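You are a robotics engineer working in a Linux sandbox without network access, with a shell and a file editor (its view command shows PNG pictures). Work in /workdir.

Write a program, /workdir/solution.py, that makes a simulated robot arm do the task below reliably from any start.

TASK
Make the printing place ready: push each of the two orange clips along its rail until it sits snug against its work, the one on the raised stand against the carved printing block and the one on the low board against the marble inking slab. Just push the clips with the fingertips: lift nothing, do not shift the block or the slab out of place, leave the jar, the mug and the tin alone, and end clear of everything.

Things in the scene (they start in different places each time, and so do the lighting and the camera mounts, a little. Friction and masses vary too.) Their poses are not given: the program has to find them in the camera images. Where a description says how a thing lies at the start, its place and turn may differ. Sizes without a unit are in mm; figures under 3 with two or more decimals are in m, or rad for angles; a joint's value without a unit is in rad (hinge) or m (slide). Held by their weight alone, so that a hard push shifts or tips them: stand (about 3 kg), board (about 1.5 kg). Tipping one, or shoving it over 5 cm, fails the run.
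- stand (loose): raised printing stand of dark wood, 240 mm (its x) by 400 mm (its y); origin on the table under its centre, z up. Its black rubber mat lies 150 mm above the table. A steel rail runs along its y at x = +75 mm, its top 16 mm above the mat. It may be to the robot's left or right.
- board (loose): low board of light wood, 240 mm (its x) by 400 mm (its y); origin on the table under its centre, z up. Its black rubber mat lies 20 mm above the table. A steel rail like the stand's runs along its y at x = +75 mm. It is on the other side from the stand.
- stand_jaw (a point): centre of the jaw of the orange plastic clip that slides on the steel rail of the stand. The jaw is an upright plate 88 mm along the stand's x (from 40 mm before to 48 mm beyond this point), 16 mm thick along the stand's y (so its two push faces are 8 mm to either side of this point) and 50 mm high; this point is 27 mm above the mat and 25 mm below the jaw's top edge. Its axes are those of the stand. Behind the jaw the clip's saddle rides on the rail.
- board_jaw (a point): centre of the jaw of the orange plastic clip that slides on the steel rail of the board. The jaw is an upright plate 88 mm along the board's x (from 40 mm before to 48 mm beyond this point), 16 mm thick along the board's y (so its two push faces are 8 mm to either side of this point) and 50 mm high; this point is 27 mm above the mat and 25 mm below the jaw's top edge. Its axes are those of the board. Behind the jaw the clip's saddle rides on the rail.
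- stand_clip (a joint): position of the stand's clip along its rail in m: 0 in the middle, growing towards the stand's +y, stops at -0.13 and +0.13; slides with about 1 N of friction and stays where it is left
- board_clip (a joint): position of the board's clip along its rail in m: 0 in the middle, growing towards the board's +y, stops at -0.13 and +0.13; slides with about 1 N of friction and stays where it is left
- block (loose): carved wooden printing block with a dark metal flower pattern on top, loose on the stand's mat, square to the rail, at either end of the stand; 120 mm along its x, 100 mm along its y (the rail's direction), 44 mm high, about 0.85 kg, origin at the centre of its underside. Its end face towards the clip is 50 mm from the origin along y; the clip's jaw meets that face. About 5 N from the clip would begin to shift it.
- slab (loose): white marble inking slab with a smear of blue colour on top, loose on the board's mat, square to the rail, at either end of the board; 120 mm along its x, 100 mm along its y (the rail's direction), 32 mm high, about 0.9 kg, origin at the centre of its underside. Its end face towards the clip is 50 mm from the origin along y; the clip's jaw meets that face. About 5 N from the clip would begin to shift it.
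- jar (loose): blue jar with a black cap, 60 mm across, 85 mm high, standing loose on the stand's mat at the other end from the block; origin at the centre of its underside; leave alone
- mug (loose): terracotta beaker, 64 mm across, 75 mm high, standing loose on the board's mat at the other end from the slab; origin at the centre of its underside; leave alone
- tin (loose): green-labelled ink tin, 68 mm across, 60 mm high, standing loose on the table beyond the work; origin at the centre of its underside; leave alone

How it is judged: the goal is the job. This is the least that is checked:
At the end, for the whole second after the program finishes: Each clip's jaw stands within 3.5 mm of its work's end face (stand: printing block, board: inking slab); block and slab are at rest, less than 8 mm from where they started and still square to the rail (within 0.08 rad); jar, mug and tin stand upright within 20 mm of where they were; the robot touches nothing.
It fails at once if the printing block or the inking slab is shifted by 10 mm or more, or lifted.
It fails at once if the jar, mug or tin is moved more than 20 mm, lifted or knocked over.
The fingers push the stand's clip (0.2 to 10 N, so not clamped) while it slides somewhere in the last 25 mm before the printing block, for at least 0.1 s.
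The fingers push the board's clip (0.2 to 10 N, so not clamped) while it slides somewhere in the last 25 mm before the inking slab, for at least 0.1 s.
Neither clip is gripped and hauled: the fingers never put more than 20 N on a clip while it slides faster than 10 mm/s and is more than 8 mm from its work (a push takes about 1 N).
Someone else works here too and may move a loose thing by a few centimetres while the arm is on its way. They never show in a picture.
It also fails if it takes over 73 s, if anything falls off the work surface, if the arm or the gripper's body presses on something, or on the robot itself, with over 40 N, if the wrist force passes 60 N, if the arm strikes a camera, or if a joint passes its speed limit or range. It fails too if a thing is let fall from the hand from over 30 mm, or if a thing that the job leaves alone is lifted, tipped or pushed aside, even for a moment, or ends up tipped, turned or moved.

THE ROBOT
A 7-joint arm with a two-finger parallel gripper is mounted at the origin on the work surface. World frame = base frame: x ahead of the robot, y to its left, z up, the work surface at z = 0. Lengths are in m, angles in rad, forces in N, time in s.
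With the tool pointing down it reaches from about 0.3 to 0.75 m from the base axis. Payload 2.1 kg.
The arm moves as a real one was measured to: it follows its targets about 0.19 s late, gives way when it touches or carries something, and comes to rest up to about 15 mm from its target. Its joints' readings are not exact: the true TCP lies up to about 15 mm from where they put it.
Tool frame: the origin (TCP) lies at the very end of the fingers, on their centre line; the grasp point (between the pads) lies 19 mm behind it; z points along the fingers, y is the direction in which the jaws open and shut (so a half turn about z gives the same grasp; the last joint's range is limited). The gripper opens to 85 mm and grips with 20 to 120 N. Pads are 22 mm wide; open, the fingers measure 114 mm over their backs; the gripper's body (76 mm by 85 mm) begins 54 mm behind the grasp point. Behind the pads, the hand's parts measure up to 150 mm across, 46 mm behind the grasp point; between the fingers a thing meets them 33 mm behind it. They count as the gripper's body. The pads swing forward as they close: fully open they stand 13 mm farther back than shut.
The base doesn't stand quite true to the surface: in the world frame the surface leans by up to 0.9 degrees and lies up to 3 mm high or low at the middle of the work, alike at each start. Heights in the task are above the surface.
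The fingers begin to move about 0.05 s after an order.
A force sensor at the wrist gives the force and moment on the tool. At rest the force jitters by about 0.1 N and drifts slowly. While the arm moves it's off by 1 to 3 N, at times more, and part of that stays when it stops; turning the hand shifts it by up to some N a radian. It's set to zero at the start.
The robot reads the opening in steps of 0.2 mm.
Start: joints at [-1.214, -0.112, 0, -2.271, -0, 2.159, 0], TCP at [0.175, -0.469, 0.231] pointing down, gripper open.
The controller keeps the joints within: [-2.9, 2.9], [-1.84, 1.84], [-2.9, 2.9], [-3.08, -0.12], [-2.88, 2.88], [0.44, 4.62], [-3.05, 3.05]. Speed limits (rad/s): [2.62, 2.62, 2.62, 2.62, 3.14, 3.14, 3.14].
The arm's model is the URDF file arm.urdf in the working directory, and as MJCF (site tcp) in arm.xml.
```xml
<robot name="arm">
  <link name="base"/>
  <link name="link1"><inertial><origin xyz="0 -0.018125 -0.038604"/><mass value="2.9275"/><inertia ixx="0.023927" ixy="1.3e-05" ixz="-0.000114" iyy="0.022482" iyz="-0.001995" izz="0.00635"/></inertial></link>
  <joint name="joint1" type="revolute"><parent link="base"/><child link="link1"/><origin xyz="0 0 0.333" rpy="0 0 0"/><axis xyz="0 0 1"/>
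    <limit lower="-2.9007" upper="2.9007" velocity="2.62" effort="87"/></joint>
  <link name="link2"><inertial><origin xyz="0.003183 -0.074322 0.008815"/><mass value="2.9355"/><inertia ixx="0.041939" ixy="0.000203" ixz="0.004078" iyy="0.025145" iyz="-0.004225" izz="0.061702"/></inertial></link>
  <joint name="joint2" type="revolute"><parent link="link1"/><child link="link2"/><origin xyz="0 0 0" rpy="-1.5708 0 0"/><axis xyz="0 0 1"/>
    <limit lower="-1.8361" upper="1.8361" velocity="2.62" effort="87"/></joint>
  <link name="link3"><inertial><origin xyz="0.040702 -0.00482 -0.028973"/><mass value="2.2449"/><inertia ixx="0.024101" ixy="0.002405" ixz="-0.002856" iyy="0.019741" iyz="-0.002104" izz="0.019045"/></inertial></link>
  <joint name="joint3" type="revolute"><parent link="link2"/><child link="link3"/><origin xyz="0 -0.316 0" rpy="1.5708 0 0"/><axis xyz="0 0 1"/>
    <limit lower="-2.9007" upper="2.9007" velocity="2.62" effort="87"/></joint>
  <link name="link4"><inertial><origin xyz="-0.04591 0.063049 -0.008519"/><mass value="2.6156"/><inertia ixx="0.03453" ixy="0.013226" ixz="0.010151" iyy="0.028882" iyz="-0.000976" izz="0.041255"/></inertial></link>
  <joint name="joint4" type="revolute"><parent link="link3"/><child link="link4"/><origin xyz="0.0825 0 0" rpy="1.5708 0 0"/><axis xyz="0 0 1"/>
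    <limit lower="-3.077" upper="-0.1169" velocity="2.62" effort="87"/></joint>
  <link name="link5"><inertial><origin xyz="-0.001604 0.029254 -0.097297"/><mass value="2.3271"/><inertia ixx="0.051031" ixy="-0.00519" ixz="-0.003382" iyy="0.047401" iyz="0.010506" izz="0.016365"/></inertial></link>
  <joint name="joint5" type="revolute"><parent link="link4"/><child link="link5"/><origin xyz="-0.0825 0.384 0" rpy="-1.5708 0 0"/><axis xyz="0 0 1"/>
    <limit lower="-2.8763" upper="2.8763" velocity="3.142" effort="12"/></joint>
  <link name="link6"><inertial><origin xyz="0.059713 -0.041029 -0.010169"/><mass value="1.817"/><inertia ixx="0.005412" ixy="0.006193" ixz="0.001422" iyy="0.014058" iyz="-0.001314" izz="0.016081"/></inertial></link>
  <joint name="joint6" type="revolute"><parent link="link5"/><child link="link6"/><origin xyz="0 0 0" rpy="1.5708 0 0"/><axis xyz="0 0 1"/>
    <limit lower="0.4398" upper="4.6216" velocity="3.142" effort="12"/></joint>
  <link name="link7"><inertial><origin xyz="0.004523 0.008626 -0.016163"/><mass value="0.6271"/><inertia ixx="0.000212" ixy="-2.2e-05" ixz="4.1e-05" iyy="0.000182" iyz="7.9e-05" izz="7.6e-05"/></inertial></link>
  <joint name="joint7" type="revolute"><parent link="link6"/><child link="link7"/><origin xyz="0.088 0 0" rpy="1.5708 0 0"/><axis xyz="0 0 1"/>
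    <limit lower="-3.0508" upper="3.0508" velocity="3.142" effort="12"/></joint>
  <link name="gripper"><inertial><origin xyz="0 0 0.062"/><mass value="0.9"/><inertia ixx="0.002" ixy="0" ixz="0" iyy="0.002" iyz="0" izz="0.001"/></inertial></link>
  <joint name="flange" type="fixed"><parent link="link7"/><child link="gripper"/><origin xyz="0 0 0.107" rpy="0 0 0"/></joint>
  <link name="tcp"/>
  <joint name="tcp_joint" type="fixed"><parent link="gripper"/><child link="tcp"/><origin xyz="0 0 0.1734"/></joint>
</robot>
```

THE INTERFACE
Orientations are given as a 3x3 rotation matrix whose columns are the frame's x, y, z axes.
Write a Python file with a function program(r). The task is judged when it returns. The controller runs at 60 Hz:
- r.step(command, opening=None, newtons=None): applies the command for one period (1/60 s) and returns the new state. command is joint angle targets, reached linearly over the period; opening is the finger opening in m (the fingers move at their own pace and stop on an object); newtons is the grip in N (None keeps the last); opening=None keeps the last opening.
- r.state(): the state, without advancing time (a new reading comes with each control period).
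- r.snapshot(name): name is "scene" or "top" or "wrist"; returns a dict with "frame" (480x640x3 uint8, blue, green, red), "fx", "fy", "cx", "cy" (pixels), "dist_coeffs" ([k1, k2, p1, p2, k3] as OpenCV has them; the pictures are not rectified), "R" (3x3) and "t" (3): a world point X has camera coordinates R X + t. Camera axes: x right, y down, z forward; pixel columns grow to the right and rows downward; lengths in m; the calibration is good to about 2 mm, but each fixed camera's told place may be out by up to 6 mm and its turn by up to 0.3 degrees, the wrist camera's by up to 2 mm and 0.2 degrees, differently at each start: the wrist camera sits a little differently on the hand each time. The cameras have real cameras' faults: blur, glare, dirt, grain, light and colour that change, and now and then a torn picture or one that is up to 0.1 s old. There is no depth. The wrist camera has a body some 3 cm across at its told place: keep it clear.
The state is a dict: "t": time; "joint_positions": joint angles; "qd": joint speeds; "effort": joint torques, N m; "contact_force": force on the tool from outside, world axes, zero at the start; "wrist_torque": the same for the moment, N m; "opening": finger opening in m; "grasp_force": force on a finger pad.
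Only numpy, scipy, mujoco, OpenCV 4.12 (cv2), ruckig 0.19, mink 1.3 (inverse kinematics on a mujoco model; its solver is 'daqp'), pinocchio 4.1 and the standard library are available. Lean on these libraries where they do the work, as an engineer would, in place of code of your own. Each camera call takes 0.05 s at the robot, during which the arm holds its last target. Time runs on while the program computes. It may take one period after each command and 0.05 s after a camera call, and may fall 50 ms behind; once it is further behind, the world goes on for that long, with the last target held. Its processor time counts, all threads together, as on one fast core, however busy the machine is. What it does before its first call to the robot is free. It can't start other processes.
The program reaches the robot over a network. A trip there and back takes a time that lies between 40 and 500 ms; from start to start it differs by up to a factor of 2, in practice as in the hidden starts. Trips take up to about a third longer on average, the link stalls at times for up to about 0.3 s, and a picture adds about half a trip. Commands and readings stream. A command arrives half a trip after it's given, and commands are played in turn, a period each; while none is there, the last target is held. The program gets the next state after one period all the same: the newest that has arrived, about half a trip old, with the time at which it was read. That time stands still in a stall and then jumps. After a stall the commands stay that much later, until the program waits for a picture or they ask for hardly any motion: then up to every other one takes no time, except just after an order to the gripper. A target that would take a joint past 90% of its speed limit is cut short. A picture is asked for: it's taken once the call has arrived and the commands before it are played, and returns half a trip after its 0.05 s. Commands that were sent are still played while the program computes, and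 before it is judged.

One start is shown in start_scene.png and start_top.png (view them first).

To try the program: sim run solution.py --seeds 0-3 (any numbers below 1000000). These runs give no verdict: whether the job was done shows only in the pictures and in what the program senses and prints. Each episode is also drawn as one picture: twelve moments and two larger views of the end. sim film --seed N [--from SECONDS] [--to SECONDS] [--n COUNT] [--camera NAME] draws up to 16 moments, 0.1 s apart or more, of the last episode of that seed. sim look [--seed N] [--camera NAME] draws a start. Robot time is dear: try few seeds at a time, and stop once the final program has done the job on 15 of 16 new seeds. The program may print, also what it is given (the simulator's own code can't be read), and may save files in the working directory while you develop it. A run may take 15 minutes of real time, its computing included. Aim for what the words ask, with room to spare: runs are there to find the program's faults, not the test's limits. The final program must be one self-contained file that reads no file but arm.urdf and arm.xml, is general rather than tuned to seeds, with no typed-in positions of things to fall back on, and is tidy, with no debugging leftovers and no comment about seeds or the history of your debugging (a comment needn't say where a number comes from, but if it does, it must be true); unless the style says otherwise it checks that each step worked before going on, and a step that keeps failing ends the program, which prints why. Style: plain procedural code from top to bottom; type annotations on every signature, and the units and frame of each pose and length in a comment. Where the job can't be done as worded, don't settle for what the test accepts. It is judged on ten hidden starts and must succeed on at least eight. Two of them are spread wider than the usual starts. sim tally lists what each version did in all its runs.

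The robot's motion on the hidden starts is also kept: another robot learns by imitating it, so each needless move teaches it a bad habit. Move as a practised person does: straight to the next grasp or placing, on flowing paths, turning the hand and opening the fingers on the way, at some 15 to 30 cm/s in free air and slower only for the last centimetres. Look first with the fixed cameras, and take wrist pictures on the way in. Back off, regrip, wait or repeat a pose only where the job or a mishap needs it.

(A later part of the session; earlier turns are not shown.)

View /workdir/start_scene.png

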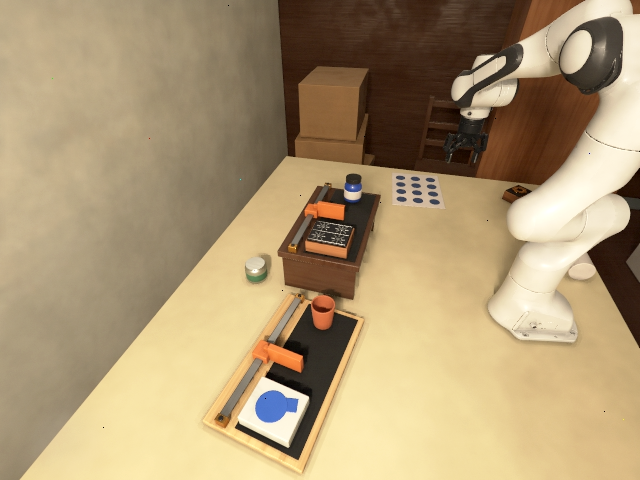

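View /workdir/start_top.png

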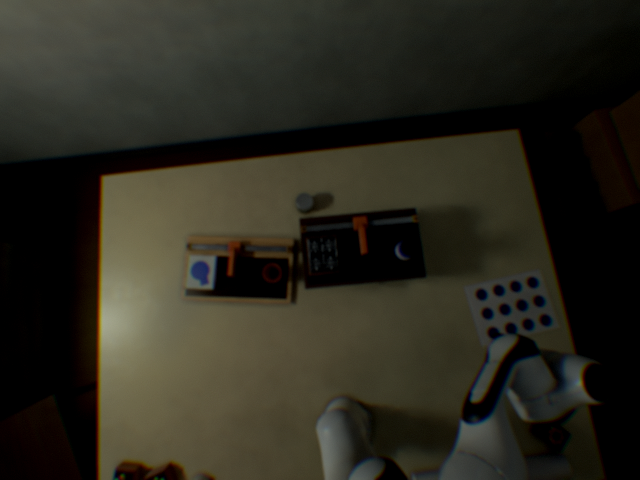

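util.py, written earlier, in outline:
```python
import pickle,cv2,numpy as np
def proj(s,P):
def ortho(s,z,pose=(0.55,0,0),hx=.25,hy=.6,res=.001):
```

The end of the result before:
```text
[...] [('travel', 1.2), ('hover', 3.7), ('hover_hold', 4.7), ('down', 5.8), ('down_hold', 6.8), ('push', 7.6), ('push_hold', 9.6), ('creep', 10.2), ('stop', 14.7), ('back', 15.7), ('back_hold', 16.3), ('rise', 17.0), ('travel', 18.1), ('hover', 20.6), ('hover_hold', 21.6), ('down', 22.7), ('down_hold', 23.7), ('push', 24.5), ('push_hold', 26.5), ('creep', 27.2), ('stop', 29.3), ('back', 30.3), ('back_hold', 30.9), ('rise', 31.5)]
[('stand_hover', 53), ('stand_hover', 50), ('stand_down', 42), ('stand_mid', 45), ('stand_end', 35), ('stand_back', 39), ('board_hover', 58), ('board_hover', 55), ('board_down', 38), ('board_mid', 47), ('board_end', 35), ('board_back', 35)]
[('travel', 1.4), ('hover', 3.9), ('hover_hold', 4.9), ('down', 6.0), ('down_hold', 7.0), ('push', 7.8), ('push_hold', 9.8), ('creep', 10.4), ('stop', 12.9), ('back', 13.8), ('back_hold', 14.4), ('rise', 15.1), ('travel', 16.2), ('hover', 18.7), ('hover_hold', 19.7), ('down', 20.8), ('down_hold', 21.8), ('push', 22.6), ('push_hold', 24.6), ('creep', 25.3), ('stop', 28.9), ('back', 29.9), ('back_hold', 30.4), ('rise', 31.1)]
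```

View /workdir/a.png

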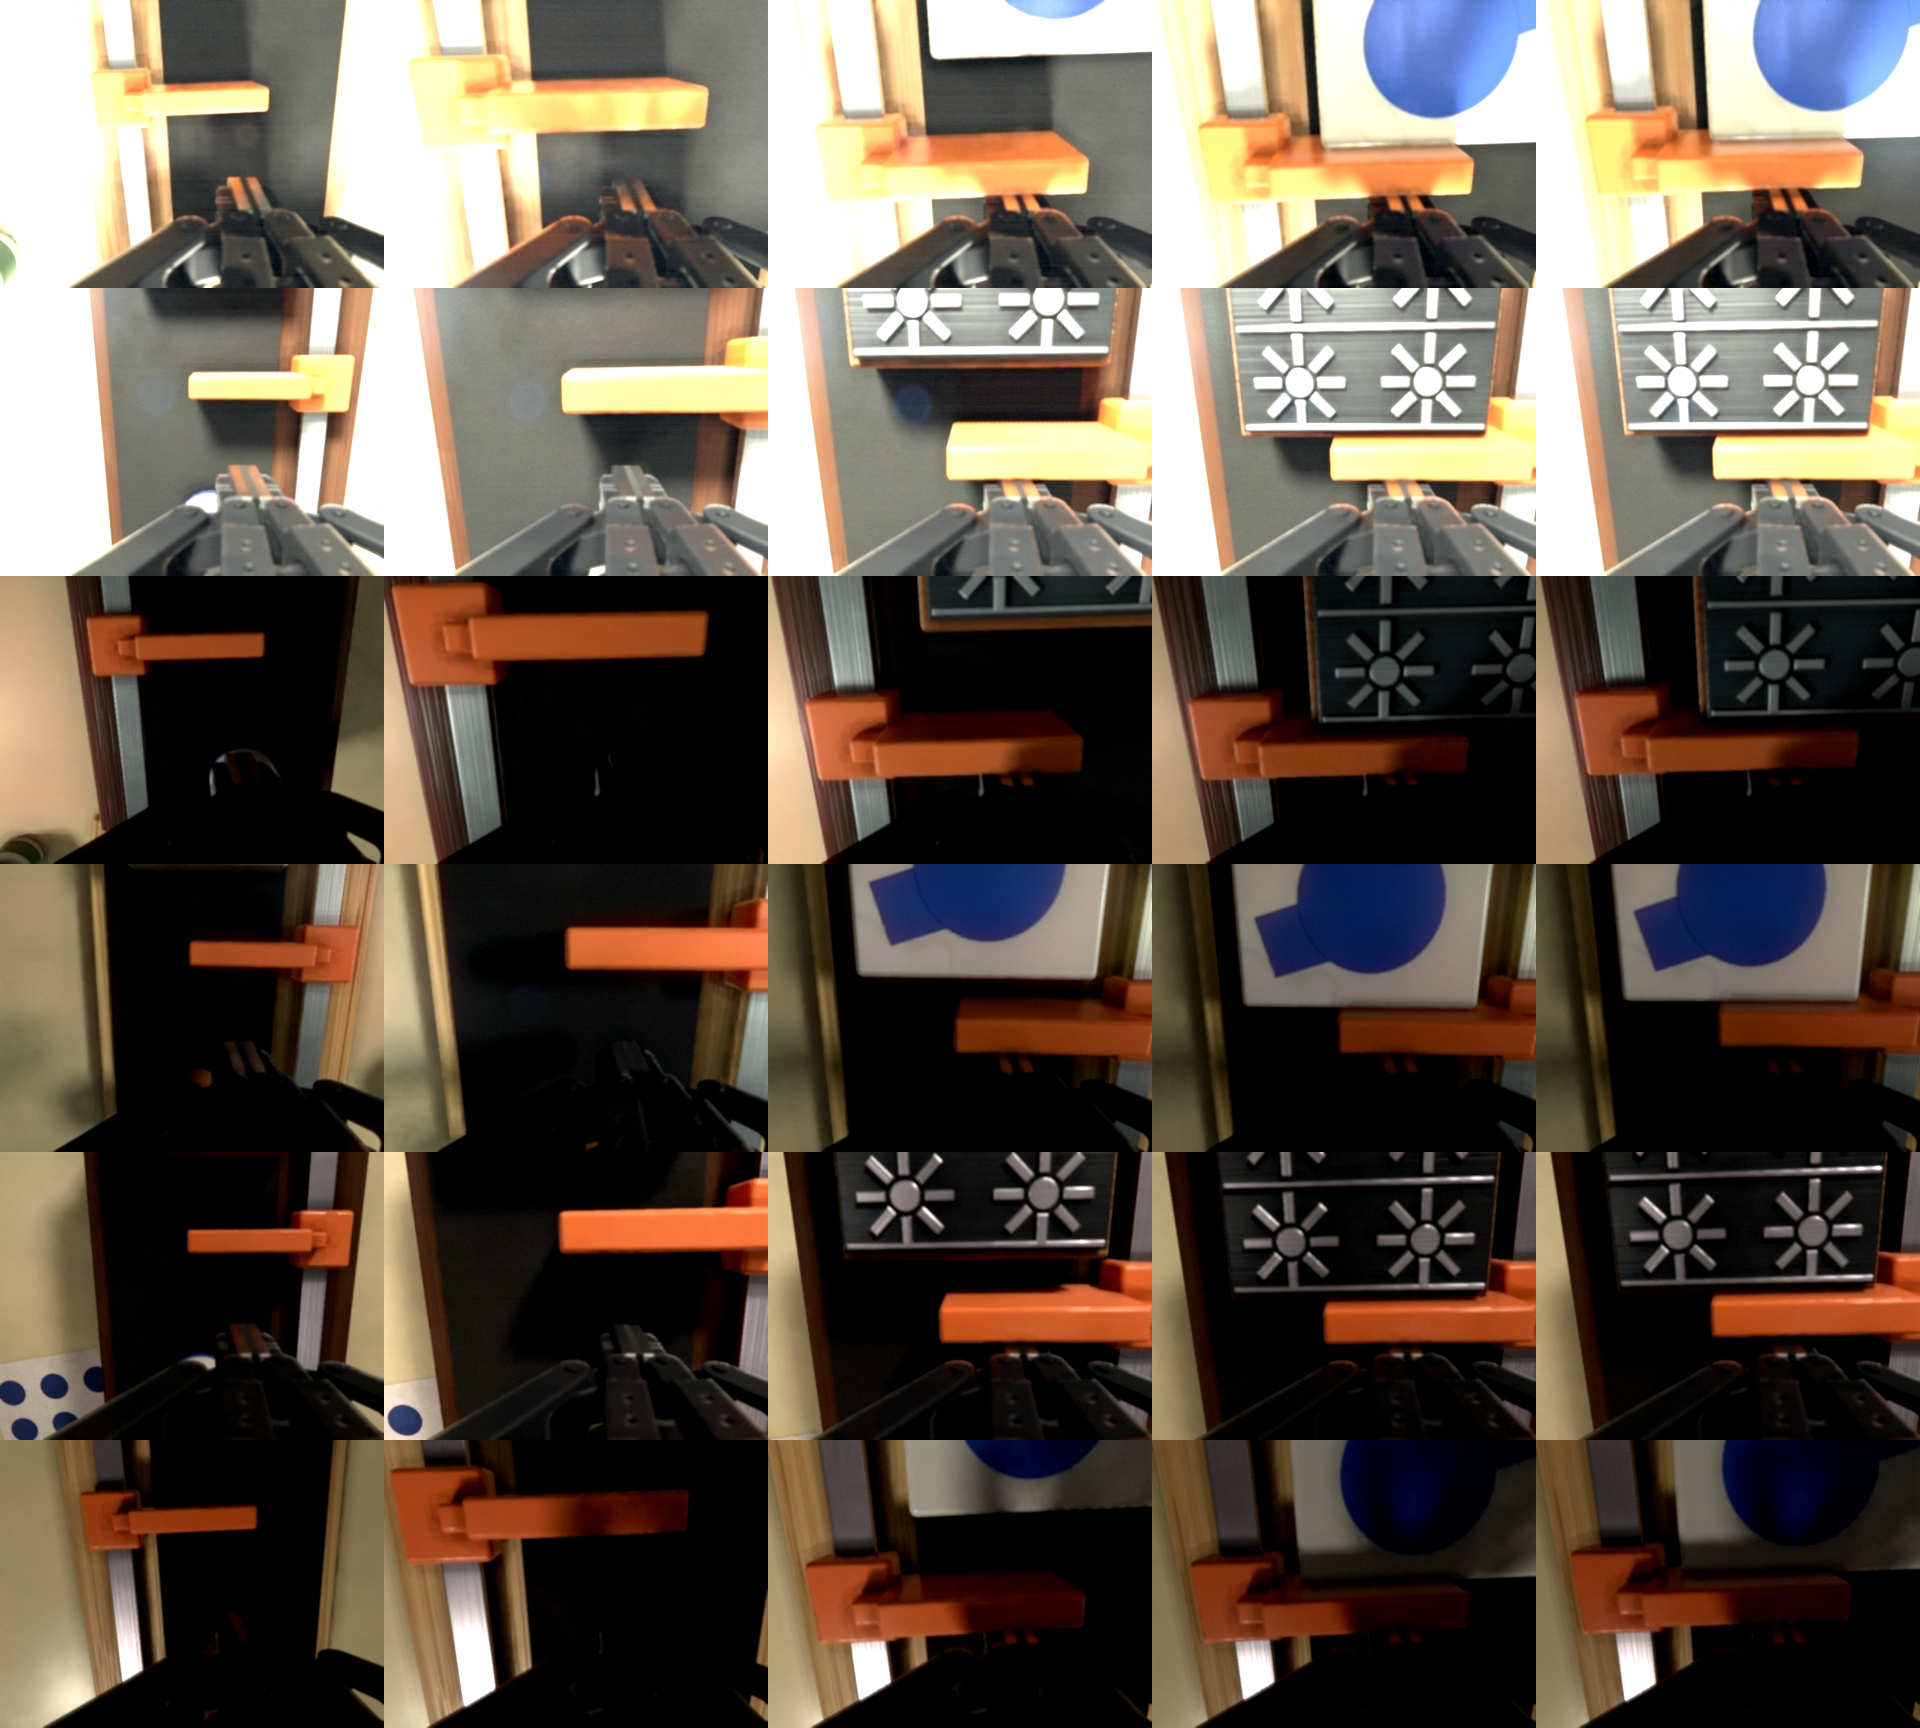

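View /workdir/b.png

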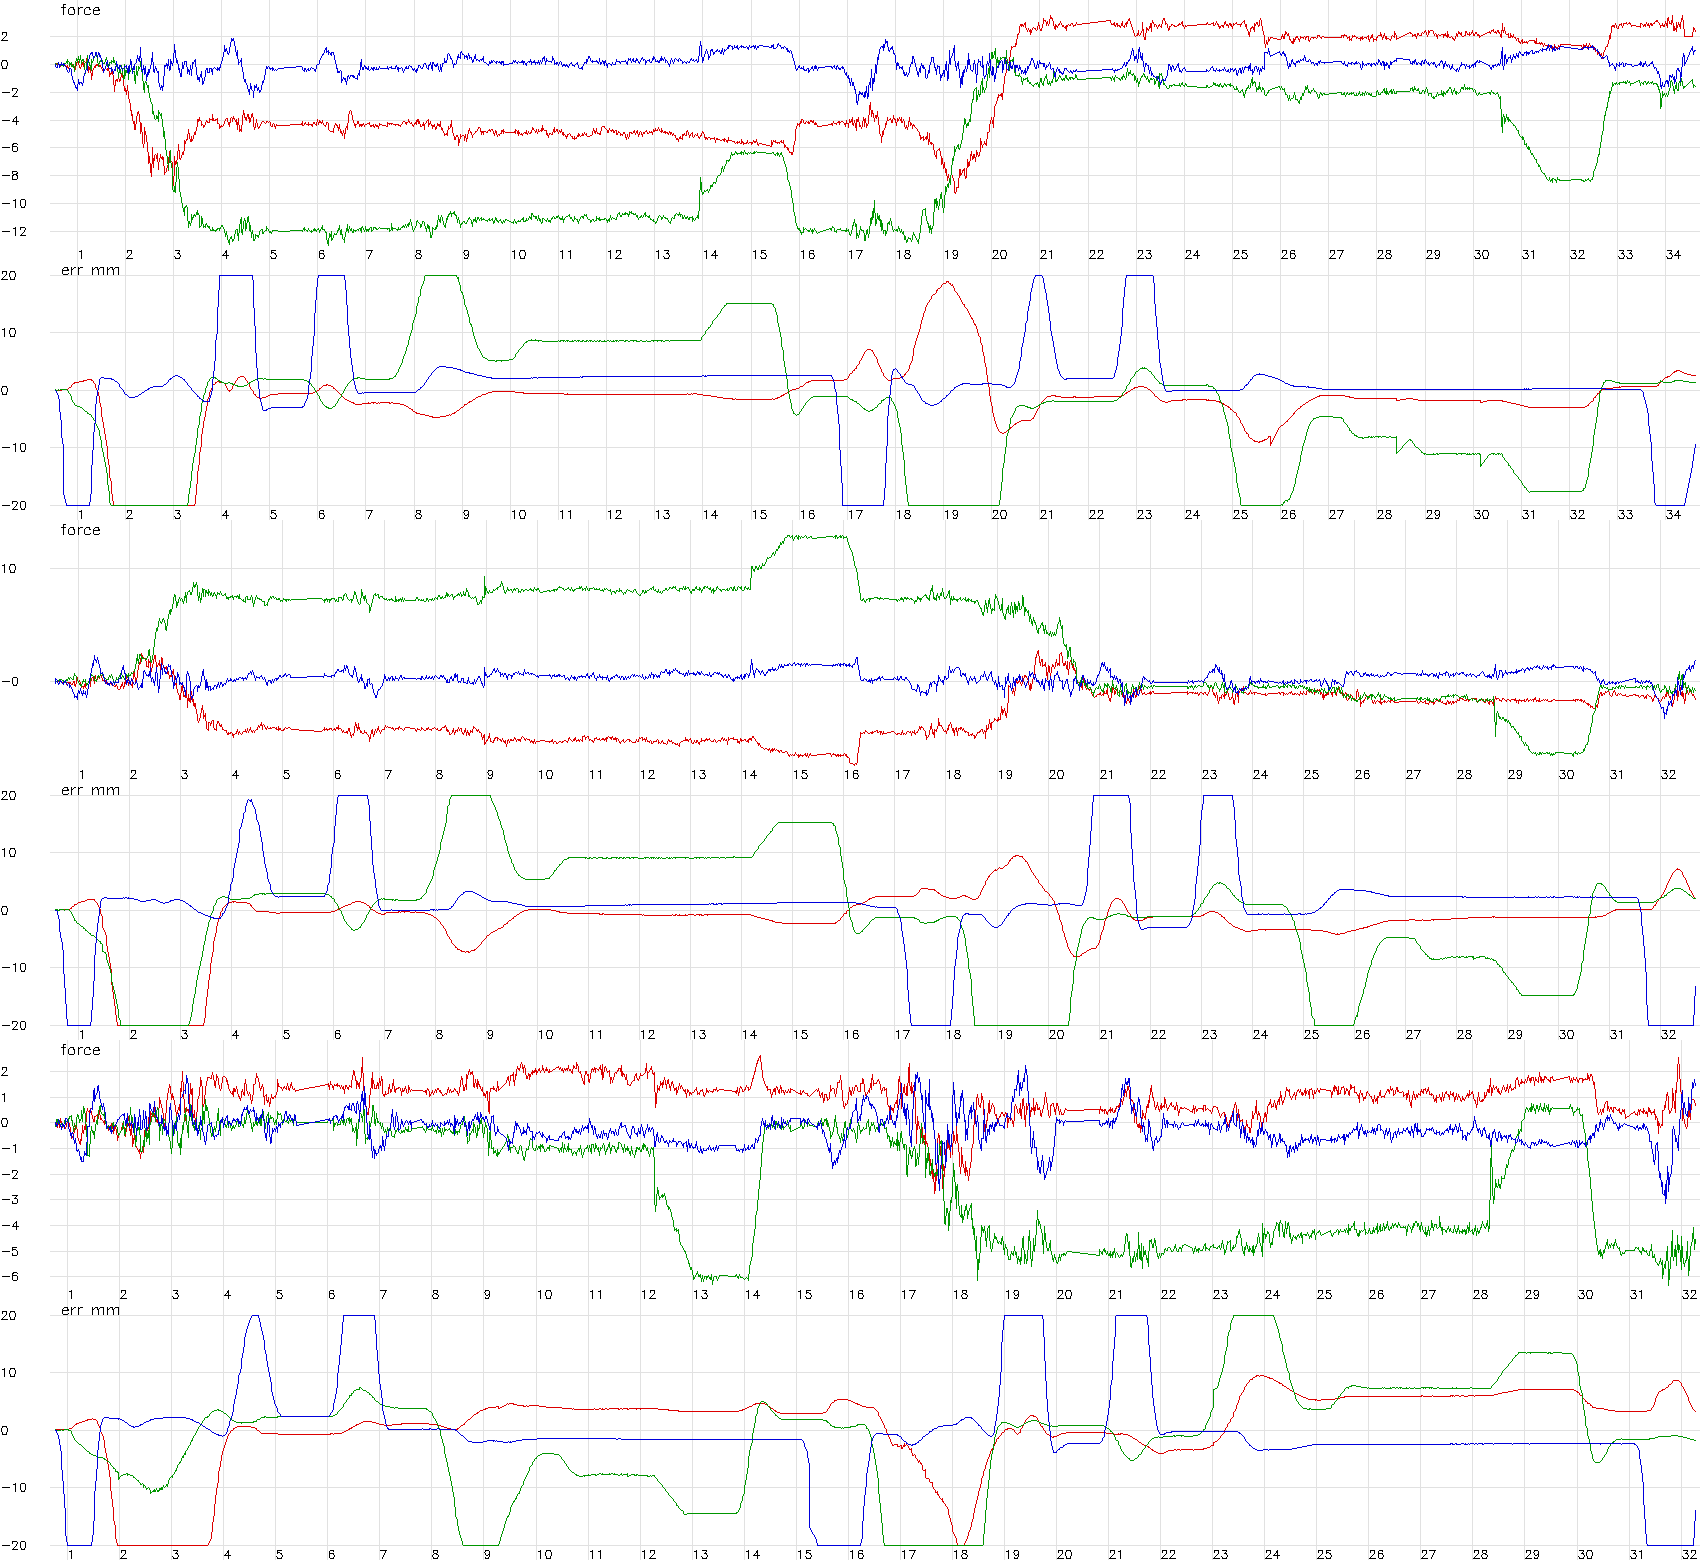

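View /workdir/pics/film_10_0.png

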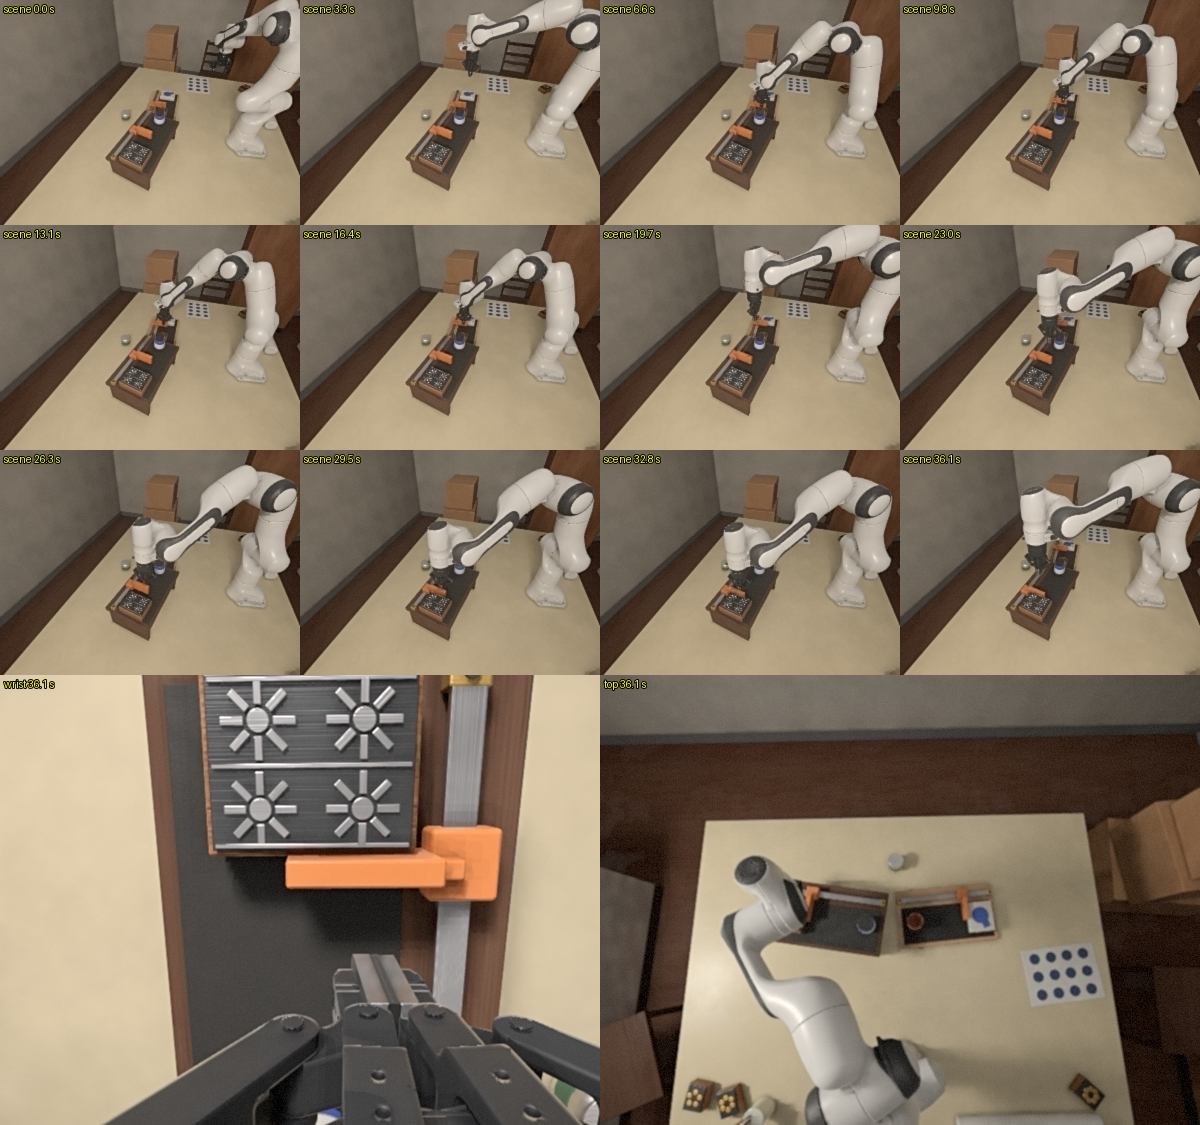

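```bash
cd /workdir; python -c "
from util import *
rows=[]
for i in (0,1,5):
    o,log,pics=pickle.load(open('data/p%d.pkl'%i,'rb'))
    rows.append(np.hstack([p['frame'][100:420,200:480] for p in pics if p['name']=='scene']))
cv2.imwrite('a.png',np.vstack(rows))
o,log,pics=pickle.load(open('data/p1.pkl','rb'))
o,log,pics0=pickle.load(open('data/p0.pkl','rb'))
g=lambda P,t,gam:(255*([p for p in P if p['tag']==t and p['name']=='wrist'][0]['frame']/255.)**gam).astype(np.uint8)
cv2.imwrite('b.png',np.vstack([np.hstack([g(pics,'stand_hover',.5),g(pics,'stand_mid',.5),g(pics,'stand_end',.5)]),np.hstack([g(pics,'board_hover',.5),g(pics0,'stand_mid',1.5),g(pics0,'stand_end',1.5)])]))
"
```

View /workdir/a.png

View /workdir/b.png

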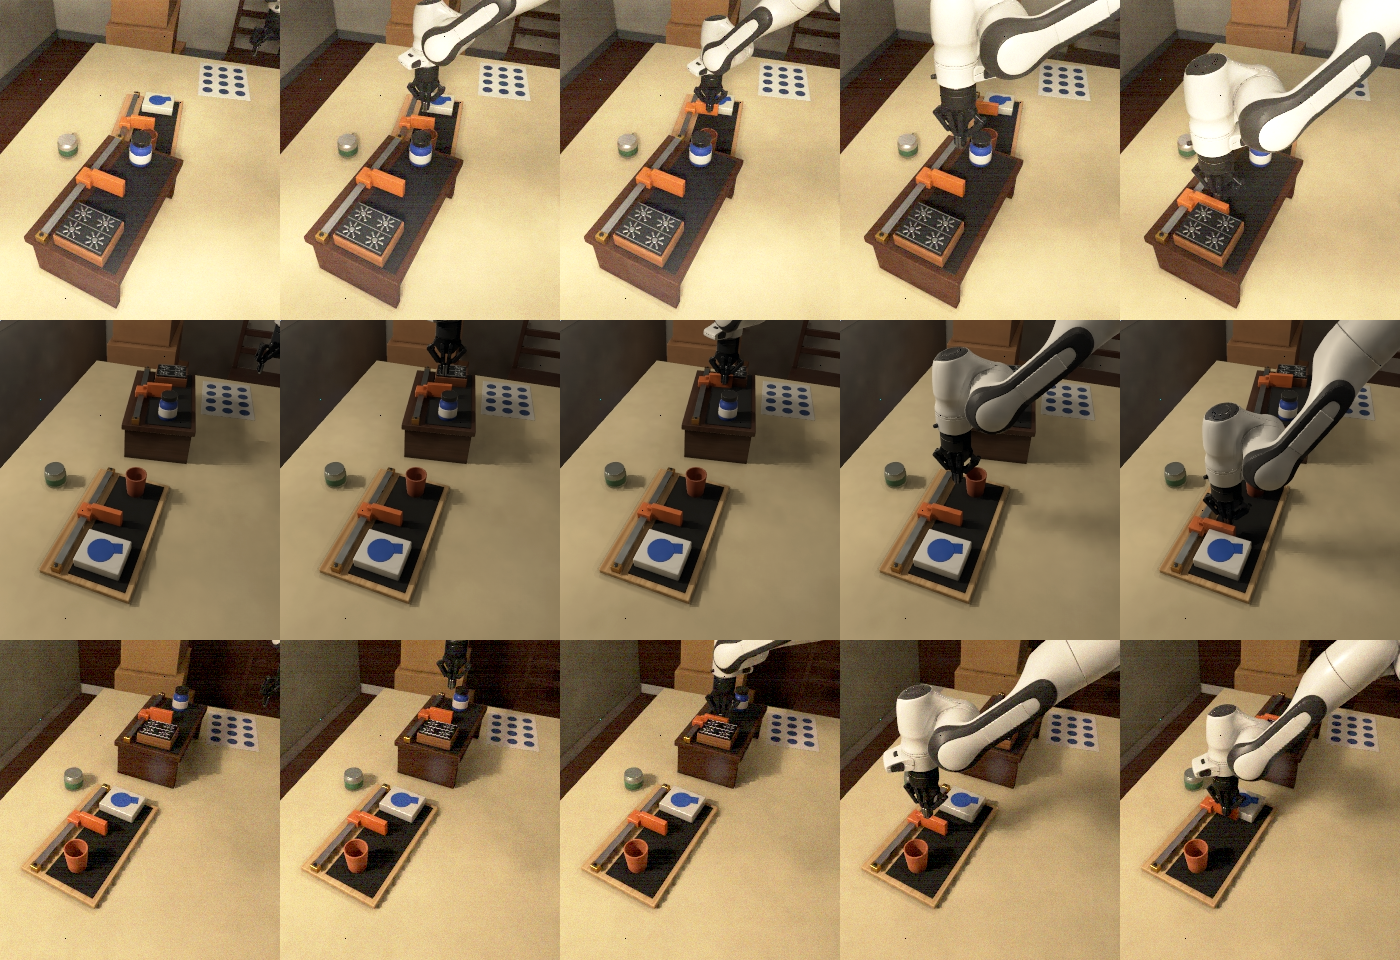

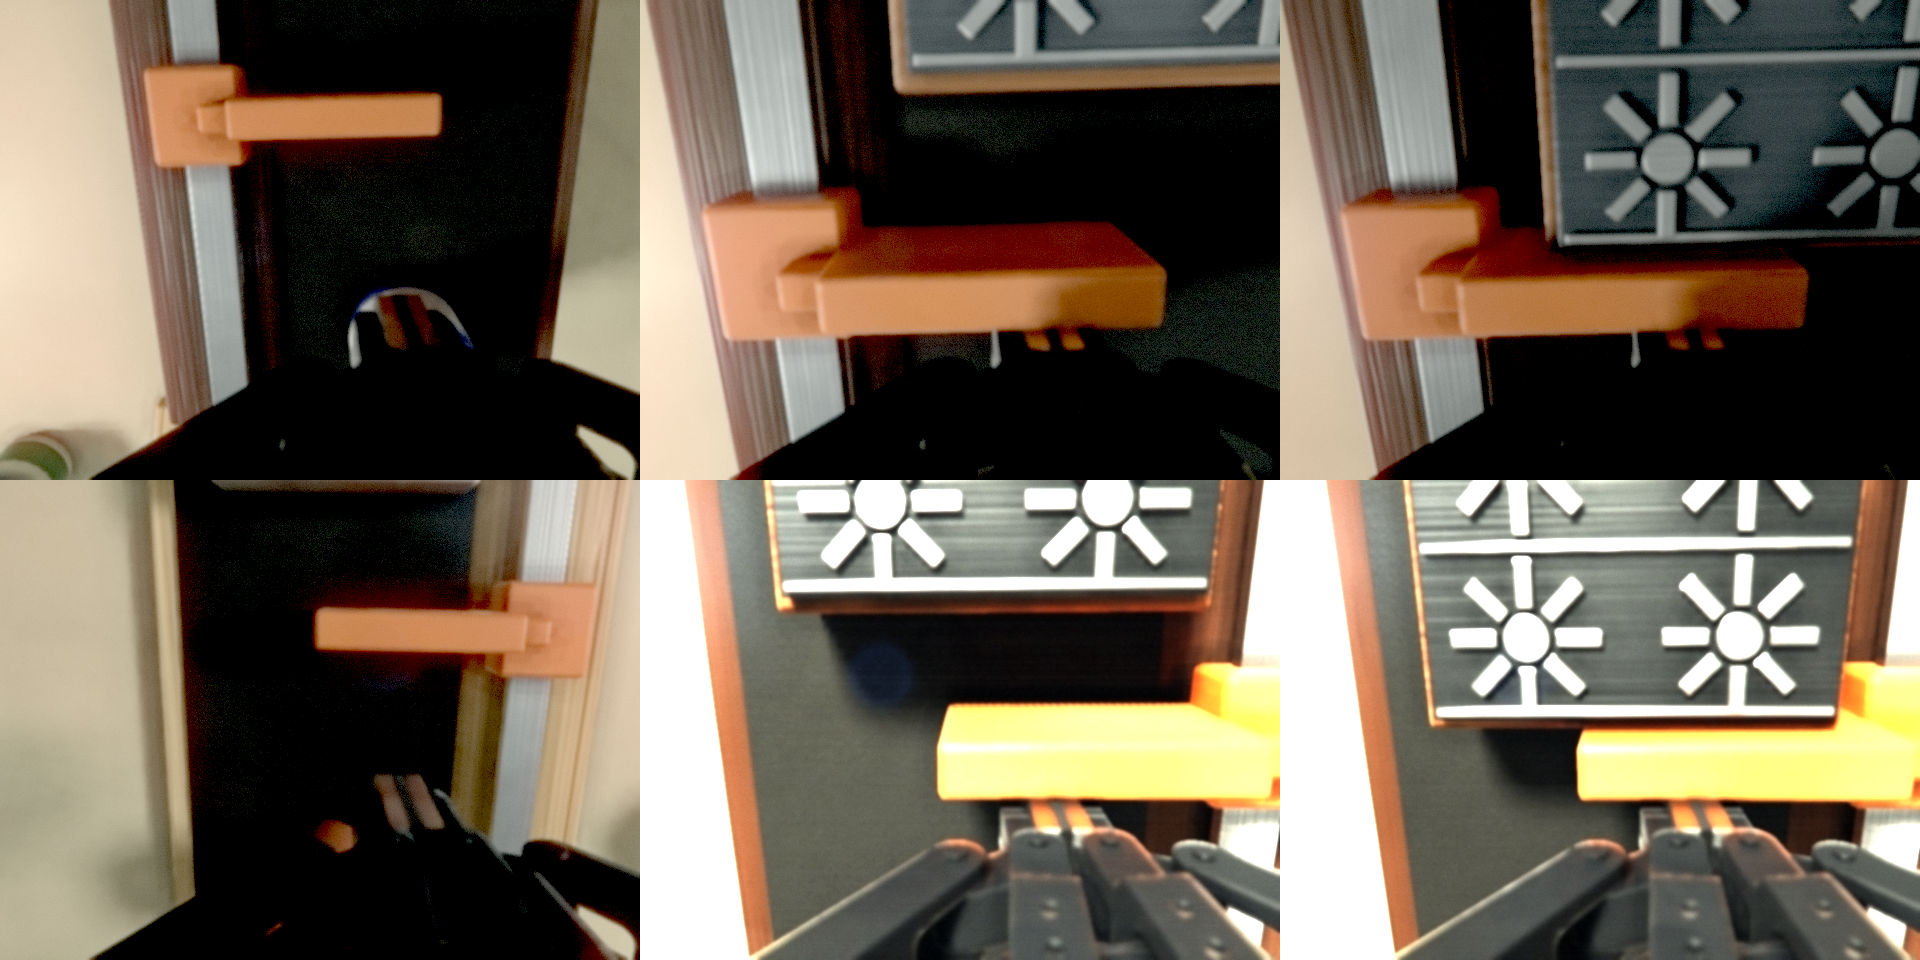

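```bash
cd /workdir; cat > vis.py <<'E'
import cv2, mujoco, numpy as np, itertools
from dataclasses import dataclass
KINDS=("stand","board")
MAT_HEIGHT={"stand":.150,"board":.020}
X,Y,Z,YAW,CLIP,WORK_X,WORK_Y,POT_X,POT_Y=range(9)
TABLE,MAT,STEEL,BRASS=(140,195,210),(25,25,27),(150,150,150),(50,150,190)
ORANGE,DARK_WOOD,LIGHT_WOOD=(45,115,240),(40,52,85),(95,155,205)
BODIES=("frame","clip","work","pot")
def parts(kind):
    wood=DARK_WOOD if kind=="stand" else LIGHT_WOOD
    P=[("frame","box",(-120,120),(-200,200),(-18,-1),wood),
       ("frame","box",(-108,40),(-188,188),(-1,0),MAT),
       ("frame","box",(65,85),(-176,176),(6,16),STEEL),
       ("frame","box",(62,88),(176,194),(-1,18),BRASS),
       ("frame","box",(62,88),(-194,-176),(-1,18),BRASS),
       ("clip","box",(-35,53),(-8,8),(2,52),ORANGE),
       ("clip","box",(53,97),(-21,21),(4,34),ORANGE)]
    if kind=="stand":
        P+=[("frame","box",(-108,108),(170,188),(-150,-18),wood),
            ("frame","box",(-108,108),(-188,-170),(-150,-18),wood),
            ("work","box",(-60,60),(-50,50),(0,38),(60,115,175)),
            ("work","box",(-58,58),(-48,48),(38,41),(55,55,50))]
        P+=[("work","box",(-55,55),(y-1.5,y+1.5),(41,44),(170,170,170)) for y in(-45,0,45)]
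        P+=[("pot","cylinder",(-30,30),(-30,30),(0,62),(170,70,45)),
            ("pot","cylinder",(-30.5,30.5),(-30.5,30.5),(12,42),(215,220,220)),
            ("pot","cylinder",(-25,25),(-25,25),(68,85),(45,45,45))]
    else:
        P+=[("work","box",(-60,60),(-50,50),(0,32),(215,220,225)),
            ("pot","cylinder",(-30,30),(-30,30),(0,75),(50,80,170))]
    return P
def build():
    spec=mujoco.MjSpec()
    spec.worldbody.add_geom(type=mujoco.mjtGeom.mjGEOM_PLANE,size=[0,0,1],pos=[0,0,-.03],rgba=[*np.array(TABLE)/255,1])
    for kind in KINDS:
        bodies={"frame":spec.worldbody.add_body(name=kind+"_frame")}
        for name in BODIES[1:]: bodies[name]=bodies["frame"].add_body(name=kind+"_"+name)
        for name,axis in(("frame",0),("frame",1),("frame",2),("frame",3),("clip",1),("work",0),("work",1),("pot",0),("pot",1)):
            bodies[name].add_joint(type=mujoco.mjtJoint.mjJNT_HINGE if axis==3 else mujoco.mjtJoint.mjJNT_SLIDE,axis=np.eye(3)[min(axis,2)])
        for name,shape,*span,col in parts(kind):
            span=np.array(span)/1000; half=(span[:,1]-span[:,0])/2
            bodies[name].add_geom(type=mujoco.mjtGeom.mjGEOM_BOX if shape=="box" else mujoco.mjtGeom.mjGEOM_CYLINDER,
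                size=half if shape=="box" else [half[0],half[2],0],pos=span.mean(1),rgba=[*np.array(col)/255,1])
    return spec.compile()
WORLD=build(); WD=mujoco.MjData(WORLD)
def project(shot,P):
    c=P@shot["R"].T+shot["t"]; xy=c[...,:2]/c[...,2:]
    r2=np.minimum((xy*xy).sum(-1,keepdims=True),2.); k1,k2=shot["dist_coeffs"][:2]
    return xy*(1+k1*r2+k2*r2*r2)*(shot["fx"],shot["fy"])+(shot["cx"],shot["cy"])
def place(states,pts,body):
    s=np.atleast_2d(states)
    zero=np.zeros(len(s))
    x=pts[:,0]+np.stack([zero,zero,s[:,WORK_X],s[:,POT_X]],1)[:,body]
    y=pts[:,1]+np.stack([zero,s[:,CLIP],s[:,WORK_Y],s[:,POT_Y]],1)[:,body]
    c,n=np.cos(s[:,[YAW]]),np.sin(s[:,[YAW]])
    return np.stack([s[:,[X]]+c*x-n*y,s[:,[Y]]+n*x+c*y,s[:,[Z]]+pts[:,2]],-1)
def outline(kind,step):
    """points, tangents, body"""
    out=[]
    for gi,(name,shape,*span,_) in enumerate(parts(kind)):
        span=np.array(span)/1000; b=BODIES.index(name); st=step*(2 if name=="frame" else 1)
        if shape=="box":
            for ax in range(3):
                n=int(round((span[ax,1]-span[ax,0])/st)); a1,a2=(ax+1)%3,(ax+2)%3
                for u,v,w in itertools.product((np.arange(n)+.5)/max(n,1),span[a1],span[a2]):
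                    p=np.zeros(3); p[[ax,a1,a2]]=span[ax,0]+u*(span[ax,1]-span[ax,0]),v,w
                    out.append([*p,*np.eye(3)[ax],b,gi])
        else:
            rad=span[0,1]
            for a in np.arange(0,2*np.pi,st/rad):
                c,s=np.cos(a),np.sin(a)
                for z in span[2]: out.append([rad*c,rad*s,z,-s,c,0,b,gi])
                for z in np.arange(span[2,0]+st/2,span[2,1],st*1.5): out.append([rad*c,rad*s,z,0,0,1,b,gi])
    out=np.array(out); return out[:,:3],out[:,3:6],out[:,6].astype(int),out[:,7].astype(int)
OUTLINE={k:outline(k,.008) for k in KINDS}
@dataclass
class Edges:
    pts:np.ndarray; body:np.ndarray; normal:np.ndarray; contrast:np.ndarray; gi:np.ndarray
    def pick(s,m): return Edges(s.pts[m],s.body[m],s.normal[m],s.contrast[m],s.gi[m])
def visible_edges(shot,rigs,kind):
    WD.qpos[:]=np.concatenate([rigs[k] for k in KINDS]); mujoco.mj_kinematics(WORLD,WD)
    pts,tan,body,gi=OUTLINE[kind]; eye=-shot["R"].T@shot["t"]
    P=place(rigs[kind],pts,body)[0]; T=place(rigs[kind],pts+.001*tan,body)[0]-P
    ray=P-eye; dist=np.linalg.norm(ray,axis=1); ray/=dist[:,None]
    side=np.cross(ray,T); ln=np.linalg.norm(side,axis=1); side*=.0006/ln[:,None]
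    n=project(shot,P+side)-project(shot,P); n/=np.linalg.norm(n,axis=1,keepdims=True)
    vec=np.concatenate([P+side-eye,P-side-eye]); vec/=np.linalg.norm(vec,axis=1,keepdims=True)
    gid=np.zeros(len(vec),np.int32); d=np.zeros(len(vec))
    mujoco.mj_multiRay(WORLD,WD,eye,vec.ravel(),None,1,-1,gid,d,None,len(vec),10.)
    gid=gid.reshape(2,-1); d=d.reshape(2,-1)
    col=np.sqrt(WORLD.geom_rgba[gid,:3]); con=col[0]-col[1]; cn=np.linalg.norm(con,axis=1)
    own=1+gi+(len(parts("stand")) if kind=="board" else 0)
    m=(d.min(0)>dist-.006)&(gid==own).any(0)&(cn>.12)&(ln>.0004)
    return Edges(pts,body,n,con/np.maximum(cn,1e-6)[:,None],gi).pick(m)
def gradients(shot,blur,wrist=False):
    img=cv2.LUT(shot["frame"],np.sqrt((np.arange(256,dtype=np.float32)+4)/259))
    img=cv2.GaussianBlur(img,(0,0),blur)
    g=np.concatenate([cv2.Sobel(img,-1,1,0,scale=blur/8),cv2.Sobel(img,-1,0,1,scale=blur/8)],2)
    if wrist: g[345:]=0
    g[[0,-1]]=0; g[:,[0,-1]]=0
    return g
def lookup(g,uv):
    u=np.clip(np.rint(uv[...,0]).astype(int),0,639); v=np.clip(np.rint(uv[...,1]).astype(int),0,479)
    return g.reshape(-1,6).take(v*640+u,axis=0)
def match(g,e,uv,eps=.03):
    G=lookup(g,uv); w=(e.normal[:,:,None]*e.contrast[:,None,:]).reshape(-1,6).astype(np.float32)
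    return np.einsum("...k,...k->...",G,w)/np.sqrt(np.einsum("...k,...k->...",G,G)+eps**2)
def grid(state,ranges):
    idx=list(ranges); mesh=np.meshgrid(*ranges.values(),indexing="ij")
    S=np.tile(state,(mesh[0].size,1))
    for i,m in zip(idx,mesh): S[:,i]+=m.ravel()
    return S
def scores(shot,g,e,S):
    return match(g,e,project(shot,place(S,e.pts,e.body))).sum(-1)
def refine(shot,g,e,state,sigma,reach=(4,3,2)):
    s=state.copy(); w6=(e.normal[:,:,None]*e.contrast[:,None,:]).reshape(-1,6)
    for K in reach:
        uv=project(shot,place(np.vstack([s,s+1e-4*np.eye(9)]),e.pts,e.body))
        J=((uv[1:]-uv[0])*e.normal).sum(-1).T/1e-4
        off=np.arange(-K-1,K+2); line=(uv[0]+off[:,None,None]*e.normal).astype(np.float32)
        G=np.concatenate([cv2.remap(np.ascontiguousarray(g[...,i:i+3]),line,None,cv2.INTER_LINEAR) for i in(0,3)],2) if 0 else cv2.remap(g,line,None,cv2.INTER_LINEAR)
        R=(G*w6).sum(-1); k=R[1:-1].argmax(0)+1; i=np.arange(len(k)); a,b,c=R[k-1,i],R[k,i],R[k+1,i]
        peak=(b>=a)&(b>=c)&(b>0); res=off[k]+.5*(a-c)/np.minimum(a-2*b+c,-1e-6)*peak
        w=peak*b*b/(b*b+.02**2); d=np.zeros(9)
        for _ in range(3):
            ww=w/(1+((res-J@d)/(K/2.5))**2)*.25
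            d=np.linalg.solve(J.T@(J*ww[:,None])+np.diag(1/sigma**2),J.T@(ww*res)+(state-s)/sigma**2)
        s+=d
    return s,np.where(peak,res-J@d,np.nan),w
def draw(shot,e,s,zoom=1,gam=.6):
    im=cv2.resize((255*(shot["frame"]/255.)**gam).astype(np.uint8),None,fx=zoom,fy=zoom,interpolation=cv2.INTER_CUBIC)
    for p,b in zip(project(shot,place(s,e.pts,e.body))[0],e.body):
        if abs(p).max()<2000: cv2.circle(im,tuple(np.rint((p+.5)*zoom-.5).astype(int).tolist()),1,[(0,255,0),(255,0,0),(255,0,255),(255,255,0)][b],-1)
    return im
E
cat > t1.py <<'E'
from vis import *
import pickle,time
A=np.arange
rows=[]
for i in (0,1,5):
    o,log,pics=pickle.load(open('data/p%d.pkl'%i,'rb'))
    rigs={k:np.array([v[1],v[2],MAT_HEIGHT[k],v[3],0,-.02,v[4]*.135,0,-v[4]*.135]) for k,v in o.items()}
    for k in KINDS:
        row=[]
        for tag in('hover','mid','end'):
            sh=[p for p in pics if p['name']=='wrist' and p['tag']==k+'_'+tag][-1]
            t=time.time(); s=rigs[k]; side=np.sign(s[WORK_Y])
            tcp=[l for l in log if l['t']<=sh['state']['t']][-1]['tcp']
            loc=lambda s:np.array([[np.cos(s[3]),np.sin(s[3]),0],[-np.sin(s[3]),np.cos(s[3]),0],[0,0,1]])@(tcp-s[:3])
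            if tag!='hover': s[CLIP]=loc(s)[1]+side*.019
            g=gradients(sh,4,True); g1=gradients(sh,1.5,True)
            e=visible_edges(sh,rigs,k); t1=time.time()
            if tag=='hover':
                f=e.pick(e.body==0); S=grid(s,{X:A(-.03,.031,.002),YAW:A(-.1,.1,.02),Z:A(-.02,.021,.01)}); s=S[scores(sh,g,f,S).argmax()]
                f=e.pick(e.body==1); S=grid(s,{CLIP:A(-.05,.05,.002)}); s=S[scores(sh,g,f,S).argmax()]
            else:
                f=e.pick(e.body==1); S=grid(s,{CLIP:A(-.01,.01,.001)}); s=S[scores(sh,g,f,S).argmax()]
                f=e.pick(e.body==2); S=grid(s,{WORK_Y:A(-.03,.03,.001),WORK_X:A(-.02,.02,.002)}); s=S[scores(sh,g,f,S).argmax()]
            rigs[k]=s; e=visible_edges(sh,rigs,k)
            s,res,w=refine(sh,g1,e,s,np.array([.01,.002,.01,.05,.01,.005,.005,.001,.001]),(8,6,4,3)); rigs[k]=s
            print(i,k,tag,np.round(s*1000,1),'gap %.1f'%((side*(s[WORK_Y]-s[CLIP])-.058)*1000),np.round((loc(s)-[0,s[CLIP],0])*1000,1),round(t1-t,3),round(time.time()-t,3))
            row.append(draw(sh,e,s)[:360])
        rows.append(np.hstack(row))
cv2.imwrite('a.png',np.vstack(rows[:3]));cv2.imwrite('b.png',np.vstack(rows[3:]))
E
python -c "import mujoco;print(mujoco.__version__, mujoco.mj_multiRay.__doc__)"; python t1.py
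```

```text
3.10.0 mj_multiRay(m: mujoco._structs.MjModel, d: mujoco._structs.MjData, pnt: typing.Annotated[numpy.typing.NDArray[numpy.float64], "[3, 1]"], vec: typing.Annotated[numpy.typing.NDArray[numpy.float64], "[m, 1]"], geomgroup: typing.Annotated[numpy.typing.NDArray[numpy.uint8], "[6, 1]"] | None, flg_static: bool, bodyexclude: typing.SupportsInt | typing.SupportsIndex, geomid: typing.Annotated[numpy.typing.NDArray[numpy.int32], "[m, 1]", "flags.writeable"], dist: typing.Annotated[numpy.typing.NDArray[numpy.float64], "[m, 1]", "flags.writeable"], normal: typing.Annotated[numpy.typing.NDArray[numpy.float64], "[m, 1]", "flags.writeable"] | None, nray: typing.SupportsInt | typing.SupportsIndex, cutoff: typing.SupportsFloat | typing.SupportsIndex) -> None

Intersect multiple rays emanating from a single point, compute normals if given. Similar semantics to mj_ray, but vec, normal and dist are arrays. Geoms further than cutoff are ignored.

0 stand hover [ 5.380e+02  2.455e+02  1.505e+02 -1.444e+02 -5.000e+01 -2.000e+01
  1.350e+02 -4.000e-01 -1.349e+02] gap 127.0 [ -4.7   2.5 126.4] 0.034 0.099
0 stand mid [ 5.386e+02  2.455e+02  1.513e+02 -1.378e+02  3.390e+01 -1.840e+01
  1.362e+02 -4.000e-01 -1.349e+02] gap 44.3 [-3.3 -9.  33.8] 0.023 0.057
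0 stand end [ 5.390e+02  2.454e+02  1.508e+02 -1.412e+02  6.740e+01 -1.800e+01
  1.350e+02 -4.000e-01 -1.349e+02] gap 9.6 [-3.1 -9.  34.4] 0.025 0.062
0 board hover [ 556.1 -192.2   27.9   88.6    7.7  -20.  -135.    -0.   134.8] gap 84.7 [ -4.9  39.2 114. ] 0.023 0.063
0 board mid [ 555.6 -192.1   31.9  104.4  -43.9   -8.8 -143.5   -0.   134.8] gap 41.6 [-4.7 19.  25.2] 0.022 0.035
0 board end [ 550.7 -192.4   31.3  116.3  -86.6  -10.1 -144.9   -0.   134.8] gap 0.3 [-2.3 18.  26.3] 0.022 0.034
1 stand hover [ 534.8 -319.9  161.4  156.2  -50.   -20.  -135.     0.   134.9] gap 27.0 [ -4.1  99.3 115.9] 0.023 0.07
1 stand mid [ 535.7 -320.6  156.5  176.9  -52.4   -3.6 -145.1    0.   134.9] gap 34.7 [-4.2 29.9 29.1] 0.023 0.055
1 stand end [ 535.1 -320.6  156.9  175.7  -95.3   -4.2 -143.7    0.   134.9] gap -9.6 [-5.1 28.8 29.3] 0.022 0.052
1 board hover [ 570.2  167.7   10.1   -5.7   -0.7  -20.   135.     0.  -134.9] gap 77.7 [-11.2 -45.1 131.9] 0.022 0.062
1 board mid [ 572.1  167.    15.    -4.4   40.6  -34.   115.8    0.  -134.9] gap 17.2 [-13.9 -14.5  42.3] 0.024 0.038
1 board end [ 573.5  166.5   16.7   -1.9   56.9  -29.2  116.6    0.  -134.9] gap 1.7 [-14.9 -14.7  40.6] 0.023 0.037
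5 stand hover [ 5.556e+02 -3.624e+02  1.571e+02 -6.420e+01 -5.000e+01 -2.000e+01
  1.350e+02 -1.000e-01 -1.349e+02] gap 127.0 [ -2.1   8.  120.3] 0.022 0.063
5 stand mid [ 5.580e+02 -3.635e+02  1.542e+02 -5.170e+01  3.600e+01 -1.560e+01
  1.265e+02 -1.000e-01 -1.349e+02] gap 32.5 [ 2.  -8.  29.4] 0.022 0.051
5 stand end [ 5.591e+02 -3.648e+02  1.544e+02 -5.050e+01  5.560e+01 -1.590e+01
  1.274e+02 -1.000e-01 -1.349e+02] gap 13.8 [ 1.6 -7.7 29. ] 0.021 0.054
5 board hover [ 6.439e+02  1.339e+02  2.690e+01 -1.396e+02 -1.300e+01 -2.000e+01
 -1.350e+02  1.000e-01  1.351e+02] gap 64.0 [-13.2  55.9 115.7] 0.024 0.069
5 board mid [ 6.421e+02  1.339e+02  2.410e+01 -1.217e+02 -4.740e+01 -1.570e+01
 -1.399e+02  1.000e-01  1.351e+02] gap 34.5 [-8.1 19.3 28.4] 0.026 0.041
5 board end [ 6.395e+02  1.341e+02  2.210e+01 -1.227e+02 -8.130e+01 -2.120e+01
 -1.396e+02  1.000e-01  1.351e+02] gap 0.3 [-6.5 19.6 30.5] 0.024 0.037
```

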